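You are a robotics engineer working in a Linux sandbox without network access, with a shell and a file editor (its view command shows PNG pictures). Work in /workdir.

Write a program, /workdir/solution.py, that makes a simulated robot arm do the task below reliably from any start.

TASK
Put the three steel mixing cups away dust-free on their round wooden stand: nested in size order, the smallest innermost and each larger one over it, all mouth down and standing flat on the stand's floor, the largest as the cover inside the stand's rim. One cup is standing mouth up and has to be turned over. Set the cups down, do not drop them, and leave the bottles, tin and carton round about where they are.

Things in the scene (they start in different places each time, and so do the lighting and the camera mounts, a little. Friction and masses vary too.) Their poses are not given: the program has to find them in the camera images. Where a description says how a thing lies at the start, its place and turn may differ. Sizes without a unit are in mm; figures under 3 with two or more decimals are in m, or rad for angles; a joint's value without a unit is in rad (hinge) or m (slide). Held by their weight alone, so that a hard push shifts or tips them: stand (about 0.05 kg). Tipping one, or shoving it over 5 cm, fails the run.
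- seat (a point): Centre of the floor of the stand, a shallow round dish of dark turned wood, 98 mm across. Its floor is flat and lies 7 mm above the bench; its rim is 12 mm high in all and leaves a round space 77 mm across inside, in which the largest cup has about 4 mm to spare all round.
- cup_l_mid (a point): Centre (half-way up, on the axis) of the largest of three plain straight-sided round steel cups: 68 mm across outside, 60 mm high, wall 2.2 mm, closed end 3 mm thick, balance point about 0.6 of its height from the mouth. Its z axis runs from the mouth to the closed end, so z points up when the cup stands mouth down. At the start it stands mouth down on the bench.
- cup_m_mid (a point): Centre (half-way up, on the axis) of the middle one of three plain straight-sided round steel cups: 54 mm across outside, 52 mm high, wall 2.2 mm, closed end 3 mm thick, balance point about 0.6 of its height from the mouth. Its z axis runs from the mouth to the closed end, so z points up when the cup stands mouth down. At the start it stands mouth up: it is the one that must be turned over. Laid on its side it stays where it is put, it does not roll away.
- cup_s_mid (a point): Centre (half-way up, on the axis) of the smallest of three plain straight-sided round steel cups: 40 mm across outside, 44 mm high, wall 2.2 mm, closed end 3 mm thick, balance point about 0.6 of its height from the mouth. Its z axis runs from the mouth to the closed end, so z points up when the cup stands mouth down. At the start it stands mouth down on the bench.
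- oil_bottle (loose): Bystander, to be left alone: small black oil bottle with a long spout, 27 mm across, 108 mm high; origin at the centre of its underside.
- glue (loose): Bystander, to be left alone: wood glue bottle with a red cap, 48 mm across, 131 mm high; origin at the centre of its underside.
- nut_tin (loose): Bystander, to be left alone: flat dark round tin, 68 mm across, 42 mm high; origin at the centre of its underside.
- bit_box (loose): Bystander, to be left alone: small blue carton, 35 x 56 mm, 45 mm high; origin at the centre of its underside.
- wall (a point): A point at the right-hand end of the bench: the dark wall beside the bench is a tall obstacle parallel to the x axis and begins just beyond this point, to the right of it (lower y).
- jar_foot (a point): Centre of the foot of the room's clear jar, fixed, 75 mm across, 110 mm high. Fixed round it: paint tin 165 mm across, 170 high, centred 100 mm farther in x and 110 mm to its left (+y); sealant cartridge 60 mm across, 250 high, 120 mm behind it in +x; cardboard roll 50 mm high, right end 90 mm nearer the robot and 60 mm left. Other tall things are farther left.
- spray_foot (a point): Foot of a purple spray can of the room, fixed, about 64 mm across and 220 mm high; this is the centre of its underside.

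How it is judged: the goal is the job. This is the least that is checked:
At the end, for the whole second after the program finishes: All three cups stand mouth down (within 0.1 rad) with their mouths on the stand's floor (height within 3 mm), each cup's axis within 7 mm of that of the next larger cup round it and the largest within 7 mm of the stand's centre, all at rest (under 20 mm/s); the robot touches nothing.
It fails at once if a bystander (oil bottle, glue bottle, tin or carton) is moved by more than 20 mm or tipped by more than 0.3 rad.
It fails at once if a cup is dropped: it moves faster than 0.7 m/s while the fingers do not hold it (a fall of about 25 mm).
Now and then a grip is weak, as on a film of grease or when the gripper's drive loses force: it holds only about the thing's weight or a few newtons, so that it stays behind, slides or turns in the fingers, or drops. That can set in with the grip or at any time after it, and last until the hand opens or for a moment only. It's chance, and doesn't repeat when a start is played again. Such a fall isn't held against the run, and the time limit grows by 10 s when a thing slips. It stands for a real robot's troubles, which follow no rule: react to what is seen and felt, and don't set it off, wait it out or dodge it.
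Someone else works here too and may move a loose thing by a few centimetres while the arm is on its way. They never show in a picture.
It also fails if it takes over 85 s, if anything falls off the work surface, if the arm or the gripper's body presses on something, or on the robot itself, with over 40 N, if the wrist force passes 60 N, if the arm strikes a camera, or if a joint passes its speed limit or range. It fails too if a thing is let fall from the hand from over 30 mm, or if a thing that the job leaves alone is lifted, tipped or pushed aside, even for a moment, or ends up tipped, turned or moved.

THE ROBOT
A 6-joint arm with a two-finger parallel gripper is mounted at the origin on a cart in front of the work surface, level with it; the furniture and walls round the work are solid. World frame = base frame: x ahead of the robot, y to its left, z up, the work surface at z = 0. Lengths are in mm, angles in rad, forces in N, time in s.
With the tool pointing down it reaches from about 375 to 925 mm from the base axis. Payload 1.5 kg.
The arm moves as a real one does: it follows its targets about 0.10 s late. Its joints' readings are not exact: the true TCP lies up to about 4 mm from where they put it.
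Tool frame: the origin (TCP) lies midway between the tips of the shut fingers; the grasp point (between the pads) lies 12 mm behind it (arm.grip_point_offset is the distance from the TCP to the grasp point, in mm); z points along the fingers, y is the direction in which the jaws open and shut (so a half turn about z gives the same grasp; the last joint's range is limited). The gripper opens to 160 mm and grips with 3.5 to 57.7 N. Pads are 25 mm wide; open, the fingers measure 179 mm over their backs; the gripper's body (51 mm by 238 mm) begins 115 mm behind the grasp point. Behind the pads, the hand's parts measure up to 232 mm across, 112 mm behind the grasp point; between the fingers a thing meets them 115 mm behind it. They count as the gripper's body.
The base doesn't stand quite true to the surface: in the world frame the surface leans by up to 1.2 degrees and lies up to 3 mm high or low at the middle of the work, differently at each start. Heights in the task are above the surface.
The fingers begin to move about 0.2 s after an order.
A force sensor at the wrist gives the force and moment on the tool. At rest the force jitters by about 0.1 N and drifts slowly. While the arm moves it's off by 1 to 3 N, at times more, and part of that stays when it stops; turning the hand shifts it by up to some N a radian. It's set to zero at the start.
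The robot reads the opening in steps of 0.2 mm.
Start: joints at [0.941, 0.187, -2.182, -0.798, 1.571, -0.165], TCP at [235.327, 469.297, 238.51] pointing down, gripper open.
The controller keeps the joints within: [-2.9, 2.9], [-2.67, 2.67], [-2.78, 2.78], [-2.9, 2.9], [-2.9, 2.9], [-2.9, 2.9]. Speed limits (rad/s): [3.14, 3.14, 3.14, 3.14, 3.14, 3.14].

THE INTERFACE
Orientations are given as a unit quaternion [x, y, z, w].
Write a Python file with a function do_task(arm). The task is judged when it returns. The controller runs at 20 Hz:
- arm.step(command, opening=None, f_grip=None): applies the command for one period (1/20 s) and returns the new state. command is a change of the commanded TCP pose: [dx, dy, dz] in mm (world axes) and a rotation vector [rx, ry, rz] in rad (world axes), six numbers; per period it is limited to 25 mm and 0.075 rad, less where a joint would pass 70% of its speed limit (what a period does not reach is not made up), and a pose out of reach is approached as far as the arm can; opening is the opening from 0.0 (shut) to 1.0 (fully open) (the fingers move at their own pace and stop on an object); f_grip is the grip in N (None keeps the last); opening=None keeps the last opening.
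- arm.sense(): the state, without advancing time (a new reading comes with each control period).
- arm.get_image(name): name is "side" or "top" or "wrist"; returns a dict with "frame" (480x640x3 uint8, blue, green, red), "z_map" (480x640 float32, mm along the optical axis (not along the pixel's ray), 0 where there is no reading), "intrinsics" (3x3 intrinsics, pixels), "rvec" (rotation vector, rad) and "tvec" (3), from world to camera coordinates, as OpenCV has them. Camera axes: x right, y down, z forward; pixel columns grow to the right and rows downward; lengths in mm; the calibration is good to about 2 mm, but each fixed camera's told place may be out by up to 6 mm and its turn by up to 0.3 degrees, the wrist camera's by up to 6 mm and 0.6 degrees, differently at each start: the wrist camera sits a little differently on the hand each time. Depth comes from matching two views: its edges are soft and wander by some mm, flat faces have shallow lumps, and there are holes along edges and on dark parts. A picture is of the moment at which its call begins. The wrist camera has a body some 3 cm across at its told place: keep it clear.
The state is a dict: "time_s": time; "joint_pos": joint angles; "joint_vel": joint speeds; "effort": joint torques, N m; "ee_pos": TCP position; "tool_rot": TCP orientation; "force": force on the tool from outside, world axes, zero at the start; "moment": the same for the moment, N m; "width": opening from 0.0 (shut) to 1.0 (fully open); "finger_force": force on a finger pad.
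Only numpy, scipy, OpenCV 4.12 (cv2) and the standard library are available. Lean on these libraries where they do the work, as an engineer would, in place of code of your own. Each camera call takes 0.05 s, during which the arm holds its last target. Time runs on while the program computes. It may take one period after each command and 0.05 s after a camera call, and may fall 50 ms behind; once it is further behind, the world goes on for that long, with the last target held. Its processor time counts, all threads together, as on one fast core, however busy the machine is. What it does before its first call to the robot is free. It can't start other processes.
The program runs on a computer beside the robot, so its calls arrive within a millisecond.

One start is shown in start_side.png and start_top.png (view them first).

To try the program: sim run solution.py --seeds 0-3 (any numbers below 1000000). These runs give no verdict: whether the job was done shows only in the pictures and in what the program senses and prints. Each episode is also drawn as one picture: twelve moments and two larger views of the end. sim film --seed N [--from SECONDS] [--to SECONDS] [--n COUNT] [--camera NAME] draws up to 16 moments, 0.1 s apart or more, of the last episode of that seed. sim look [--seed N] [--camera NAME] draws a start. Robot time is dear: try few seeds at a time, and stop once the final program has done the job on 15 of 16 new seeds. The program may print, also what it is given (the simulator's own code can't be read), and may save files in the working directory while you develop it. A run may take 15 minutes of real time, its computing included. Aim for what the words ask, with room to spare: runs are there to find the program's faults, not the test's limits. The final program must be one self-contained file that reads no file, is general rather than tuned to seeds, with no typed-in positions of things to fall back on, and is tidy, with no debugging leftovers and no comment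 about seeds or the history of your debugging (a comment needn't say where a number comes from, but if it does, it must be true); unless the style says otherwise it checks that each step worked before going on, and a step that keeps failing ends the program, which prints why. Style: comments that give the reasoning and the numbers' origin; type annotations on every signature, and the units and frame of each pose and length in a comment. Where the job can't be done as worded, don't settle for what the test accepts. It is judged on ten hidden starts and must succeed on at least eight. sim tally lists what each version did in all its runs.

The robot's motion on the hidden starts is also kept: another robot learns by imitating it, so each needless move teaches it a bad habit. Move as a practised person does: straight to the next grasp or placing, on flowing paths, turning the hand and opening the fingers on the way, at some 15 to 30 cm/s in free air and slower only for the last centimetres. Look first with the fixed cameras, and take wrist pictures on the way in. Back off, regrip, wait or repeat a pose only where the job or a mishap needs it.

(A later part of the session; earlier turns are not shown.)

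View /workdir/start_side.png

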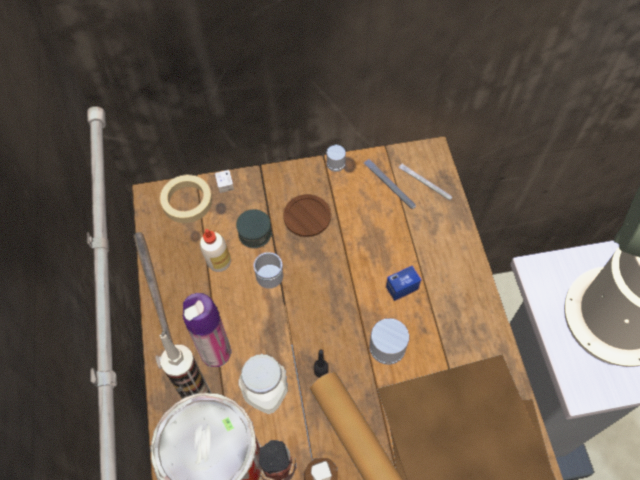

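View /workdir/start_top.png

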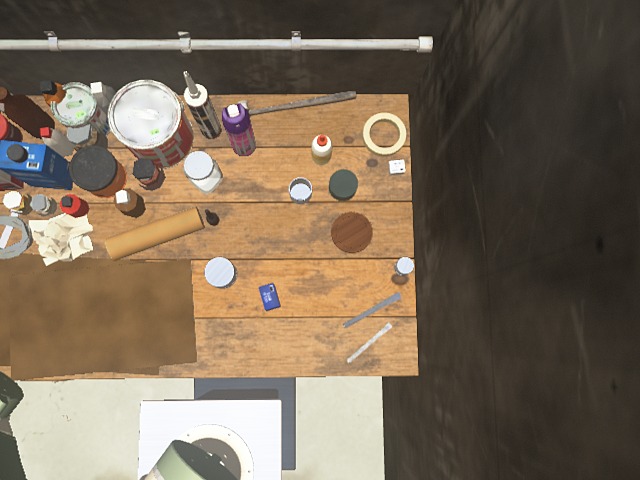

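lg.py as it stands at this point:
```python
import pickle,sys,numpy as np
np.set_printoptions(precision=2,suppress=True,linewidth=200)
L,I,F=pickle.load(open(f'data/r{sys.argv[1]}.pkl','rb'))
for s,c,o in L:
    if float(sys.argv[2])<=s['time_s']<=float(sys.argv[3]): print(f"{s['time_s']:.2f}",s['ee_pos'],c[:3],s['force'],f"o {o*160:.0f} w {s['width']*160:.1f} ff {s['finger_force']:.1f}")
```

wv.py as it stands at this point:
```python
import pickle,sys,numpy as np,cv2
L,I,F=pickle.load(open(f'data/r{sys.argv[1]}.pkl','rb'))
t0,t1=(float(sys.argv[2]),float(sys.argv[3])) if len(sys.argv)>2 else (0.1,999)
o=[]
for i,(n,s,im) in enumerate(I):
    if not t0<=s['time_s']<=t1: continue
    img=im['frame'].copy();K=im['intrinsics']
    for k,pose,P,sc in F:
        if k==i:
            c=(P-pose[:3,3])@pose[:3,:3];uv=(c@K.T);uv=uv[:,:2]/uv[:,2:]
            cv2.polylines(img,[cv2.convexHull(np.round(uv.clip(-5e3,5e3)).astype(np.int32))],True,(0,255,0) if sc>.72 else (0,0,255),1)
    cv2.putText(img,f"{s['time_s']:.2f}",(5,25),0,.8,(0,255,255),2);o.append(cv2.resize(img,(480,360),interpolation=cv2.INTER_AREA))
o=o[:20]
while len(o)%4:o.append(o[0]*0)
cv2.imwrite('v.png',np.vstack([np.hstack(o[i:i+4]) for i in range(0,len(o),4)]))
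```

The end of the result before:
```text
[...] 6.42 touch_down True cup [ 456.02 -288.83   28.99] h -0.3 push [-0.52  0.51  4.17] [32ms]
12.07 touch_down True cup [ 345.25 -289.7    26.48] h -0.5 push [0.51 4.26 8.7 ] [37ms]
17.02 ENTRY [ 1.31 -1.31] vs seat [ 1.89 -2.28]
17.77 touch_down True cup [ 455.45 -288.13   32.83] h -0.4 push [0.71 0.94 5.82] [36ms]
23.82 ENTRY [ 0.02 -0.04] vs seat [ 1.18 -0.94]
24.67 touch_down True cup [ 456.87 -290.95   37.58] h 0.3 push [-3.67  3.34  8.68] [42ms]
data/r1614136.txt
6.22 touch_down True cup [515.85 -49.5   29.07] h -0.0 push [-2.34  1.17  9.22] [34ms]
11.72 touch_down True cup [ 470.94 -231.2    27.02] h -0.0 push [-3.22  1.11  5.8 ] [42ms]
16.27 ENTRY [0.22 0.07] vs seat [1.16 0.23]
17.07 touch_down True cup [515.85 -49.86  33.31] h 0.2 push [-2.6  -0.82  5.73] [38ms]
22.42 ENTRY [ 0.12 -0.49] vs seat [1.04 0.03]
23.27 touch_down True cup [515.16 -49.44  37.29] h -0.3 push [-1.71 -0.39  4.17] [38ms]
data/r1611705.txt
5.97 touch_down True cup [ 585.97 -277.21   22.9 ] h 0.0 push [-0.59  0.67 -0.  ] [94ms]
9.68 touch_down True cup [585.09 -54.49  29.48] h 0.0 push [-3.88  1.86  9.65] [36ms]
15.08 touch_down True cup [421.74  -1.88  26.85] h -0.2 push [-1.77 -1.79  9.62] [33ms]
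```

```bash
cd /workdir; awk '$1>5' data/r1559103.txt; python3 lg.py 1559103 5.3 6.5; python3 lg.py 1559103 8.9 9.8; python3 lg.py 1559103 20.7 22; python3 lg.py 1567777 23 24;python3 wv.py 1559103 8 30
```

View /workdir/v.png

```text
5.13 pick gap 39.6 ff 22.0 load [ 0.24 -0.   -7.53] 0.0 trk [ 0.83 -0.24  0.08] [490ms]
5.13 plan_route 25 3 4 to [ 391.14 -288.88   25.48    1.57   -0.  ] [27ms]
6.18 touch_down True cup [ 513.91 -423.16   22.75] h 1.2 push [-4.62  4.47 11.31] [27ms]
6.18 note *** small cup the grip was weak, so it was put back [0ms]
6.53 look lvl 7.7 tcp [ 512.64 -422.12   14.11]  [35ms]
6.53 refine stand [ 390.38 -286.31    4.77] [ 0.  0. -1.] 1.00 [16ms]
6.53 refine small cup [ 513.7  -422.     21.87] [-0.01  0.02  1.  ] 1.00 [16ms]
6.53 best_grasp [ 513.7  -422.     14.27    1.57    0.  ] None 1.57 0.9 [96ms]
7.28 pick gap 39.4 ff 22.0 load [ 0.07 -0.   -7.11] 0.0 trk [ 0.24 -0.08  0.49] [129ms]
7.28 plan_route 25 3 4 to [ 390.38 -286.38   24.65    1.57   -0.  ] [18ms]
7.73 refine small cup [ 511.14 -419.8    39.81] [-0.01  0.01  1.  ] 1.00 [32ms]
7.73 look lvl 7.1 tcp [ 511.48 -419.65   32.87] load [-0.16 -0.33 -6.95] [ 0.01 -0.01 -1.  ] -0.5 [66ms]
7.73 refine stand [ 389.76 -285.87    5.48] [ 0. -0. -1.] 1.00 [12ms]
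8.38 refine small cup [ 430.4  -330.87   67.86] [-0.02  0.01  1.  ] 1.00 [28ms]
8.38 look lvl 6.7 tcp [ 430.77 -330.71   60.69] load [-0.17 -0.35 -7.17] [ 0.   -0.01 -1.  ] -0.3 [66ms]
8.38 refine stand [ 389.42 -283.37    5.97] [ 0. -0. -1.] 0.96 [16ms]
8.38 steer True [-0.6   3.22  1.15  0.    0.01] [28ms]
9.43 touch_down True cup [ 389.62 -283.38   28.76] h -0.5 push [-5.35  6.27 14.29] [41ms]
9.78 look lvl 6.6 tcp [ 390.4  -283.33   21.24]  [41ms]
9.78 refine stand [ 391.63 -286.36    6.16] [ 0.  0. -1.] 1.00 [20ms]
9.78 refine small cup [ 389.98 -283.29   28.98] [-0.01  0.01  1.  ] 1.00 [16ms]
9.78 place off [3.5, 279.2, 179.2] [504ms]
9.78 best_grasp [538.86 -39.55  16.51   0.79   0.79] [ 495.   -237.43] 1.57 11.1 [299ms]
9.78 plan_route 45 7 12 to [538.86 -39.55  16.51   0.79   0.79] [52ms]
11.54 look lvl 8.6 tcp [516.91 -76.93  92.68]  [42ms]
11.54 refine middle cup [532.21 -39.13  25.22] [ 0.03  0.02 -1.  ] 0.67 [20ms]
11.54 refine middle cup [532.21 -39.13  25.22] [ 0.03  0.02 -1.  ] 0.67 [16ms]
11.54 note *** middle cup it is not where it was [0ms]
12.04 look lvl 8.9 tcp [537.51 -38.24  74.25]  [22ms]
12.04 refine stand [ 391.63 -286.36    6.16] [ 0.  0. -1.] 0.00 [12ms]
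12.04 refine stand [ 391.63 -286.36    6.16] [ 0.  0. -1.] 0.00 [8ms]
12.04 refine middle cup [529.18 -43.07  25.2 ] [-0.01 -0.01 -1.  ] 1.00 [12ms]
12.04 best_grasp [535.18 -37.07  16.51   0.79   0.79] [ 495.   -237.43] 1.57 9.9 [260ms]
12.04 plan_route 18 0 12 to [535.18 -37.07  16.51   0.79   0.79] [56ms]
12.54 look lvl 8.9 tcp [536.97 -38.02  88.87]  [39ms]
12.54 refine middle cup [528.83 -42.91  25.32] [-0.  0. -1.] 0.99 [20ms]
12.54 steer True [-0.35  0.16  0.    0.    0.  ] [35ms]
13.74 pick gap 53.8 ff 22.0 load [ -0.05  -0.   -12.08] 135.0 trk [ 0.4  -0.26  0.31] [540ms]
13.74 plan_route 35 3 3 to [ 495.   -245.94   22.42    1.57   -0.79] [24ms]
14.19 refine middle cup [526.3  -47.53  38.6 ] [-0.02 -0.02 -1.  ] 1.00 [28ms]
14.19 look lvl 8.9 tcp [532.24 -41.78  30.34] load [ -0.43  -0.3  -11.67] [-0.7   0.01  0.72] 135.8 [66ms]
15.39 refine middle cup [ 504.88 -197.93   67.62] [-0.14 -0.92 -0.35] 1.00 [24ms]
15.39 look lvl 6.9 tcp [ 504.47 -202.47   56.98] load [ -0.43  -0.28 -11.56] [-0.7   0.01  0.72] 135.9 [66ms]
15.39 steer True [ 0.28  0.5   0.23  0.   -0.02] [28ms]
16.49 touch_down True cup [ 494.95 -237.67   26.02] h -1.0 push [-1.9   3.64  6.16] [46ms]
16.84 look lvl 5.9 tcp [ 495.4  -245.23   17.19]  [41ms]
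16.84 refine middle cup [ 493.33 -237.97   26.78] [ 0.01 -1.   -0.  ] 0.99 [16ms]
16.84 place off [3.5, 112.6, 179.2] [474ms]
16.84 best_grasp [ 493.31 -234.69   18.3     1.58    0.79] None 1.31 6.0 [80ms]
18.74 pick gap 53.3 ff 22.0 load [ 3.41 -0.   -9.06] 45.0 trk [ 0.54  0.71 -0.34] [178ms]
18.74 plan_route 43 3 15 to [ 388.52 -293.35   33.17    1.31   -0.79] [23ms]
19.19 refine middle cup [ 490.49 -246.11   45.89] [ 0.   -1.    0.02] 1.00 [32ms]
19.19 look lvl 5.6 tcp [ 490.83 -238.31   36.03] load [  0.91  -0.34 -12.54] [-0.72  0.   -0.69] 46.2 [73ms]
19.19 refine stand [ 392.51 -288.62    6.57] [ 0.  0. -1.] 0.35 [16ms]
19.19 refine stand [ 392.51 -288.62    6.57] [ 0.  0. -1.] 0.35 [16ms]
20.19 refine middle cup [ 416.79 -273.07  108.35] [-0.08 -0.39  0.92] 0.88 [32ms]
20.19 look lvl 6.5 tcp [ 416.24 -278.74   96.93] load [  1.07  -0.46 -12.71] [-0.7   0.   -0.71] 44.8 [79ms]
20.19 refine stand [ 390.05 -287.78    5.35] [ 0.  0. -1.] 1.00 [16ms]
20.19 steer True [-1.36 -2.41 -5.09  0.    0.  ] [44ms]
20.99 ENTRY [ 0.91 -2.91] vs seat [ 0.09 -1.38]
21.64 refine middle cup [ 389.36 -286.05   33.9 ] [-0.08 -0.19  0.98] 0.99 [32ms]
21.64 look lvl 5.3 tcp [ 387.56 -296.2    27.1 ] load [  2.47  -0.86 -12.08] [-0.84 -0.03 -0.55] 56.7 [67ms]
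21.64 touch_down True cup [ 389.37 -286.05   33.89] h -3.5 push [-0.88  2.92  4.31] [103ms]
22.04 look lvl 5.3 tcp [ 387.26 -295.81   25.69]  [40ms]
22.04 refine stand [ 390.97 -286.07    5.67] [ 0.  0. -1.] 1.00 [16ms]
22.04 refine middle cup [ 390.99 -281.27   32.66] [-0.01  0.    1.  ] 1.00 [16ms]
22.04 place off [3.5, 4.8, 179.0] [706ms]
22.04 best_grasp [ 413.62 -109.68   24.41    0.26   -0.26] None -0.79 2.7 [96ms]
22.04 plan_route 42 8 11 to [ 413.62 -109.68   24.41    0.26   -0.26] [48ms]
23.64 look lvl 6.6 tcp [ 407.09 -152.6   100.12]  [41ms]
23.64 refine large cup [ 422.85 -104.32   29.69] [-0.03 -0.02  1.  ] 0.98 [16ms]
23.64 steer True [ 6.23  4.56 -0.31  0.    0.  ] [28ms]
24.94 pick gap 67.7 ff 22.0 load [ 0.22 -0.   -5.  ] 14.9 trk [ 1.78 -0.41  0.81] [384ms]
24.94 plan_route 39 3 17 to [ 389.92 -282.61   35.89   -0.79   -0.26] [20ms]
25.39 refine large cup [ 418.13 -107.79   46.8 ] [-0. -0.  1.] 1.00 [16ms]
25.39 look lvl 6.4 tcp [ 418.12 -108.21   42.29] load [-1.07 -0.41 -4.38] [-0.27 -0.   -0.96] 15.4 [48ms]
25.39 refine stand [ 390.8 -288.3    5.2] [ 0. -0. -1.] 1.00 [8ms]
26.09 refine large cup [ 399.02 -223.87  104.3 ] [-0.01  0.01  1.  ] 0.91 [16ms]
26.09 look lvl 6.9 tcp [ 398.86 -224.23   99.97] load [-1.13 -0.39 -4.18] [-0.27 -0.   -0.96] 15.7 [37ms]
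26.09 refine stand [ 392.02 -286.5     5.57] [ 0.  0. -1.] 0.99 [12ms]
26.09 steer True [ 1.8  -1.73  0.35  0.   -0.01] [20ms]
26.89 ENTRY [ 0.98 -3.28] vs seat [ 0.99 -0.88]
27.79 touch_down True cup [ 392.44 -284.78   36.15] h -0.5 push [-4.55  3.25 13.77] [34ms]
28.14 look lvl 7.0 tcp [ 391.56 -284.35   31.16]  [33ms]
28.14 refine stand [ 392.34 -286.33    5.28] [ 0.  0. -1.] 1.00 [12ms]
28.14 refine large cup [ 392.41 -285.04   35.98] [-0.01  0.    1.  ] 1.00 [12ms]
28.14 place off [3.5, 4.8, 1.3] [417ms]
29.19 look lvl 7.3 tcp [ 391.51 -284.16  126.68]  [41ms]
29.19 refine stand [ 392.72 -286.07    5.36] [ 0. -0. -1.] 1.00 [16ms]
29.19 refine large cup [ 392.92 -284.94   36.02] [-0.01 -0.01  1.  ] 1.00 [16ms]
5.33 [ 513.15 -422.29   16.88] [ 0.05 -0.    2.32] [-0.25 -0.07 -1.26] o 0 w 39.6 ff 22.0
5.38 [ 512.96 -422.27   18.26] [-0.13  0.25  3.39] [-0.    0.12 -0.89] o 0 w 39.8 ff 9.1
5.43 [ 512.74 -422.15   20.61] [ 0.12 -0.02 -0.  ] [-0.31  0.39 -1.11] o 0 w 39.4 ff 22.0
5.48 [ 513.4  -422.72   23.82] [ 0.12 -0.01  0.  ] [ 0.33  0.58 -0.25] o 0 w 39.4 ff 22.0
5.53 [ 514.37 -423.57   25.88] [-0.15  0.22  0.  ] [1.02 0.04 1.5 ] o 0 w 39.4 ff 22.0
5.58 [ 513.83 -423.31   25.61] [-0.35  0.38 -0.03] [-0.17 -0.34  0.06] o 0 w 39.4 ff 22.0
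5.63 [ 513.03 -422.5    24.6 ] [ 0.    0.12 -0.16] [-0.09  0.19 -1.52] o 0 w 39.4 ff 22.0
5.68 [ 512.62 -421.87   24.31] [ 0.2  -0.13 -0.38] [-0.37  0.13 -0.95] o 0 w 39.4 ff 22.0
5.73 [ 512.71 -421.85   24.19] [ 0.2  -0.22 -0.62] [ 0.01 -0.4  -0.27] o 0 w 39.4 ff 22.0
5.78 [ 512.39 -421.78   23.47] [ 0.14 -0.15 -0.84] [-0.35 -0.87 -0.47] o 0 w 39.4 ff 22.0
5.83 [ 512.17 -421.53   22.25] [ 0.27 -0.19 -0.96] [-0.09 -0.56 -0.86] o 0 w 39.4 ff 22.0
5.88 [ 512.35 -421.52   21.13] [ 0.28 -0.26 -0.97] [ 0.46 -0.5  -0.67] o 0 w 39.4 ff 22.0
5.93 [ 512.69 -421.95   20.16] [ 0.15 -0.19 -0.88] [ 0.52 -0.15 -0.27] o 0 w 39.4 ff 22.0
5.98 [ 512.98 -422.44   19.23] [ 0.05 -0.03 -0.77] [-0.25 -0.43 -0.65] o 0 w 39.4 ff 22.0
6.03 [ 513.25 -422.64   18.35] [-0.    0.07 -0.69] [ 0.14 -0.71 -0.9 ] o 0 w 39.4 ff 22.0
6.08 [ 513.38 -422.67   17.59] [-0.06  0.07 -0.67] [-0.24  0.16 -0.34] o 0 w 39.4 ff 22.0
6.13 [ 513.51 -422.87   17.5 ] [-0.06  0.05 -0.67] [-1.9   1.81  3.3 ] o 0 w 39.4 ff 22.0
6.18 [ 513.89 -423.32   17.42] [-0.08  0.11 -0.67] [-4.48  3.98 10.64] o 0 w 39.4 ff 22.0
6.23 [ 513.95 -423.43   17.38] [-0.18  0.23  1.33] [-7.05  6.51 15.37] o 66 w 39.4 ff 22.0
6.28 [ 514.01 -423.45   17.41] [-0.13  0.17  0.  ] [-4.46  4.11  9.53] o 66 w 39.4 ff 22.0
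6.33 [ 514.12 -423.53   17.45] [-0.13  0.15  0.  ] [-1.89  1.61  5.77] o 66 w 39.4 ff 22.0
6.38 [ 514.11 -423.49   17.46] [-0.15  0.16  0.  ] [-1.03  0.88  4.4 ] o 66 w 39.4 ff 22.0
6.43 [ 513.69 -423.     16.95] [-0.11  0.12  0.  ] [ 0.23 -0.05 -0.08] o 66 w 43.9 ff 0.0
6.48 [ 512.87 -422.32   16.21] [ 0.03 -0.05  0.  ] [-0.68  0.52 -0.75] o 66 w 52.0 ff 0.0
8.93 [ 388.98 -282.56   36.11] [ 0.39 -0.37 -2.97] [ 0.09 -0.58  0.6 ] o 0 w 39.4 ff 22.0
8.98 [ 389.02 -282.55   32.26] [ 0.26 -0.27 -2.2 ] [-0.41 -0.22 -1.38] o 0 w 39.4 ff 22.0
9.03 [ 389.25 -282.65   28.98] [ 0.24 -0.23 -1.51] [-0.61 -1.35 -0.85] o 0 w 39.4 ff 22.0
9.08 [ 389.44 -282.84   26.65] [ 0.15 -0.19 -1.  ] [-0.28 -0.46 -0.93] o 0 w 39.4 ff 22.0
9.13 [ 389.62 -282.93   25.1 ] [ 0.1  -0.12 -0.74] [-0.18 -0.87 -0.92] o 0 w 39.4 ff 22.0
9.18 [ 389.76 -282.98   24.17] [ 0.05 -0.1  -0.67] [ 0.32 -0.5  -0.31] o 0 w 39.4 ff 22.0
9.23 [ 389.9  -283.06   23.57] [ 0.02 -0.08 -0.67] [ 0.21 -0.47 -0.31] o 0 w 39.4 ff 22.0
9.28 [ 389.97 -283.11   23.03] [-0.01 -0.05 -0.67] [ 0.24 -0.16 -0.27] o 0 w 39.4 ff 22.0
9.33 [ 389.96 -283.13   22.4 ] [-0.02 -0.04 -0.67] [ 0.17  0.27 -0.48] o 0 w 39.4 ff 22.0
9.38 [ 389.91 -283.06   21.67] [-0.   -0.04 -0.65] [-0.16  0.17 -0.11] o 0 w 39.4 ff 22.0
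9.43 [ 389.95 -283.07   21.55] [ 0.01 -0.06 -0.61] [-5.14  5.8  13.98] o 0 w 39.4 ff 21.9
9.48 [ 389.98 -283.13   21.48] [-0.01 -0.03  1.26] [-7.89  8.29 21.79] o 66 w 39.4 ff 22.0
9.53 [ 390.   -283.15   21.48] [-0.01 -0.02  0.  ] [-8.13  8.57 20.29] o 66 w 39.4 ff 22.0
9.58 [ 389.99 -283.13   21.51] [-0.01 -0.01  0.  ] [-6.67  6.74 15.99] o 66 w 39.4 ff 22.0
9.63 [ 390.09 -283.22   21.54] [-0.01 -0.02  0.  ] [-4.8   5.23 11.81] o 66 w 39.4 ff 22.0
9.68 [ 390.36 -283.47   21.1 ] [-0.04  0.01  0.  ] [ 1.14 -0.88 -0.1 ] o 66 w 43.9 ff 0.0
9.73 [ 389.88 -283.17   20.98] [-0.11  0.08  0.  ] [-0.9   0.4   0.08] o 66 w 52.0 ff 0.0
9.78 [ 390.36 -283.22   21.08] [ 0.09 -0.06  0.  ] [ 0.6  -0.13  0.39] o 66 w 60.5 ff 0.0
20.74 [ 386.92 -293.68   77.05] [ 0.35 -0.44 -2.62] [-0.09  0.44 -3.4 ] o 0 w 53.3 ff 22.0
20.79 [ 386.98 -295.16   74.98] [ 0.34 -0.05 -2.65] [-0.44 -0.08 -2.04] o 0 w 53.3 ff 22.0
20.84 [ 387.47 -295.97   73.72] [ 0.23  0.22 -2.99] [-0.05 -0.16 -0.74] o 0 w 53.3 ff 22.0
20.89 [ 387.65 -296.49   72.17] [ 0.07  0.28 -3.45] [-0.15 -0.24 -0.97] o 0 w 53.3 ff 22.0
20.94 [ 387.35 -296.86   69.8 ] [ 0.07  0.33 -3.96] [-0.9   0.25 -0.41] o 0 w 53.3 ff 22.0
20.99 [ 387.01 -296.77   66.41] [ 0.19  0.35 -4.43] [-0.23  0.04 -0.15] o 0 w 53.3 ff 22.0
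21.04 [ 386.59 -296.98   62.96] [ 0.23  0.23 -4.76] [0.24 1.26 4.29] o 0 w 53.3 ff 22.0
21.09 [ 386.71 -297.93   60.73] [ 0.3   0.28 -4.94] [-0.3  0.2  8.9] o 0 w 53.3 ff 22.0
21.14 [ 386.69 -297.59   55.48] [ 0.18  0.53 -4.9 ] [-0.37 -0.86  8.52] o 0 w 53.3 ff 22.0
21.19 [ 387.04 -294.81   46.44] [ 0.19  0.22 -4.6 ] [ 3.04  0.8  -2.44] o 0 w 53.3 ff 22.0
21.24 [ 386.59 -294.2    41.04] [ 0.06 -0.67 -4.04] [ 0.12  1.06 -2.13] o 0 w 53.3 ff 22.0
21.29 [ 386.75 -294.53   37.09] [ 0.24 -0.42 -3.26] [ 1.44  0.24 -0.37] o 0 w 53.3 ff 22.0
21.34 [ 386.71 -294.69   32.9 ] [ 0.11 -0.18 -2.39] [-0.17 -0.52 -1.68] o 0 w 53.3 ff 22.0
21.39 [ 386.92 -294.74   29.64] [ 0.12 -0.22 -1.61] [ 0.33 -0.18 -2.14] o 0 w 53.3 ff 22.0
21.44 [ 387.17 -294.75   27.48] [ 0.05 -0.19 -1.05] [ 0.38  0.95 -0.4 ] o 0 w 53.3 ff 22.0
21.49 [ 387.32 -295.01   26.31] [-0.02 -0.16 -0.75] [ 0.46  0.57 -1.03] o 0 w 53.3 ff 22.0
21.54 [ 387.39 -295.38   25.9 ] [-0.03 -0.06 -0.67] [-0.05  1.6   0.53] o 0 w 53.3 ff 22.0
21.59 [ 387.47 -295.75   25.82] [-0.03  0.03 -0.67] [-0.23  1.98  1.77] o 0 w 53.3 ff 22.0
21.64 [ 387.51 -296.06   25.74] [-0.05  0.1  -0.67] [-0.5   3.16  3.28] o 0 w 53.3 ff 22.0
21.74 [ 387.54 -296.33   25.58] [-0.05  0.15  1.31] [-0.22  5.89  7.6 ] o 80 w 53.3 ff 22.0
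21.79 [ 387.55 -296.32   25.6 ] [-0.06  0.2  -0.08] [-0.8   5.05  6.09] o 80 w 53.3 ff 22.0
21.84 [ 387.55 -296.32   25.67] [-0.04  0.12 -0.15] [-0.79  3.33  4.14] o 80 w 53.3 ff 22.0
21.89 [ 387.53 -296.28   25.69] [-0.04  0.12 -0.21] [0.01 2.6  3.25] o 80 w 53.3 ff 22.0
21.94 [ 387.43 -295.75   24.56] [-0.03  0.1  -0.23] [ 0.23  0.81 -0.46] o 80 w 57.8 ff 0.0
21.99 [ 387.14 -295.73   24.36] [ 0.01 -0.09 -0.21] [-0.31  0.49 -0.1 ] o 80 w 65.9 ff 0.0
23.03 [ 446.99 -216.58   64.41] [ 0.14 -0.09 -4.81] [ 0.4   0.21 -1.33] o 0 w 67.3 ff 22.0
23.08 [ 446.72 -216.4    59.32] [ 0.15 -0.08 -4.73] [-0.34 -0.43 -1.08] o 0 w 67.3 ff 22.0
23.13 [ 446.43 -216.16   54.19] [ 0.24 -0.14 -4.45] [-1.19  0.53 -1.71] o 0 w 67.3 ff 22.0
23.18 [ 446.42 -216.18   49.33] [ 0.29 -0.19 -3.9 ] [-0.94  0.54 -1.67] o 0 w 67.3 ff 22.0
23.23 [ 446.57 -216.32   44.86] [ 0.23 -0.13 -3.15] [-0.29  1.4  -1.23] o 0 w 67.3 ff 22.0
23.28 [ 446.73 -216.44   40.95] [ 0.16 -0.08 -2.33] [ 0.3   0.69 -1.31] o 0 w 67.3 ff 22.0
23.33 [ 446.92 -216.62   37.96] [ 0.12 -0.05 -1.58] [ 0.1  -0.16 -1.24] o 0 w 67.3 ff 22.0
23.38 [ 447.23 -216.74   35.97] [ 0.06 -0.   -1.03] [ 0.19 -0.   -1.96] o 0 w 67.3 ff 22.0
23.43 [ 447.57 -216.9    34.84] [-0.02  0.02 -0.75] [-0.49  0.74 -1.75] o 0 w 67.3 ff 22.2
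23.48 [ 447.94 -217.11   34.35] [-0.09  0.05 -0.67] [-1.29  0.46  0.27] o 0 w 67.3 ff 16.6
23.53 [ 448.31 -217.25   34.27] [-0.15  0.09 -0.67] [-1.09  0.99  1.44] o 0 w 67.3 ff 16.1
23.58 [ 448.7  -217.26   34.03] [-0.21  0.1  -0.67] [-0.6   1.27  1.46] o 0 w 67.3 ff 16.0
23.63 [ 448.86 -217.22   33.63] [-0.26  0.07 -0.67] [-0.81  1.18  1.17] o 0 w 67.3 ff 16.0
23.68 [ 448.92 -217.2    33.05] [-0.24  0.05 -0.65] [-0.4   1.36  1.25] o 0 w 67.3 ff 16.0
23.73 [ 448.83 -217.22   32.37] [-0.21  0.05 -0.61] [-0.17  1.12  1.47] o 0 w 67.3 ff 16.0
23.78 [ 448.54 -217.3    31.68] [-0.15  0.05 -0.52] [-0.24  0.73  1.27] o 0 w 67.3 ff 16.0
23.83 [ 448.18 -217.4    31.01] [-0.05  0.07 -0.4 ] [ 0.24 -0.03  1.29] o 0 w 67.3 ff 16.0
23.88 [ 447.87 -217.49   30.43] [ 0.03  0.08 -0.27] [ 0.3  -0.31  1.77] o 0 w 67.3 ff 16.0
23.98 [ 447.73 -217.52   30.08] [0.07 0.09 0.67] [-1.26 -0.3   6.53] o 94 w 67.3 ff 22.0
```

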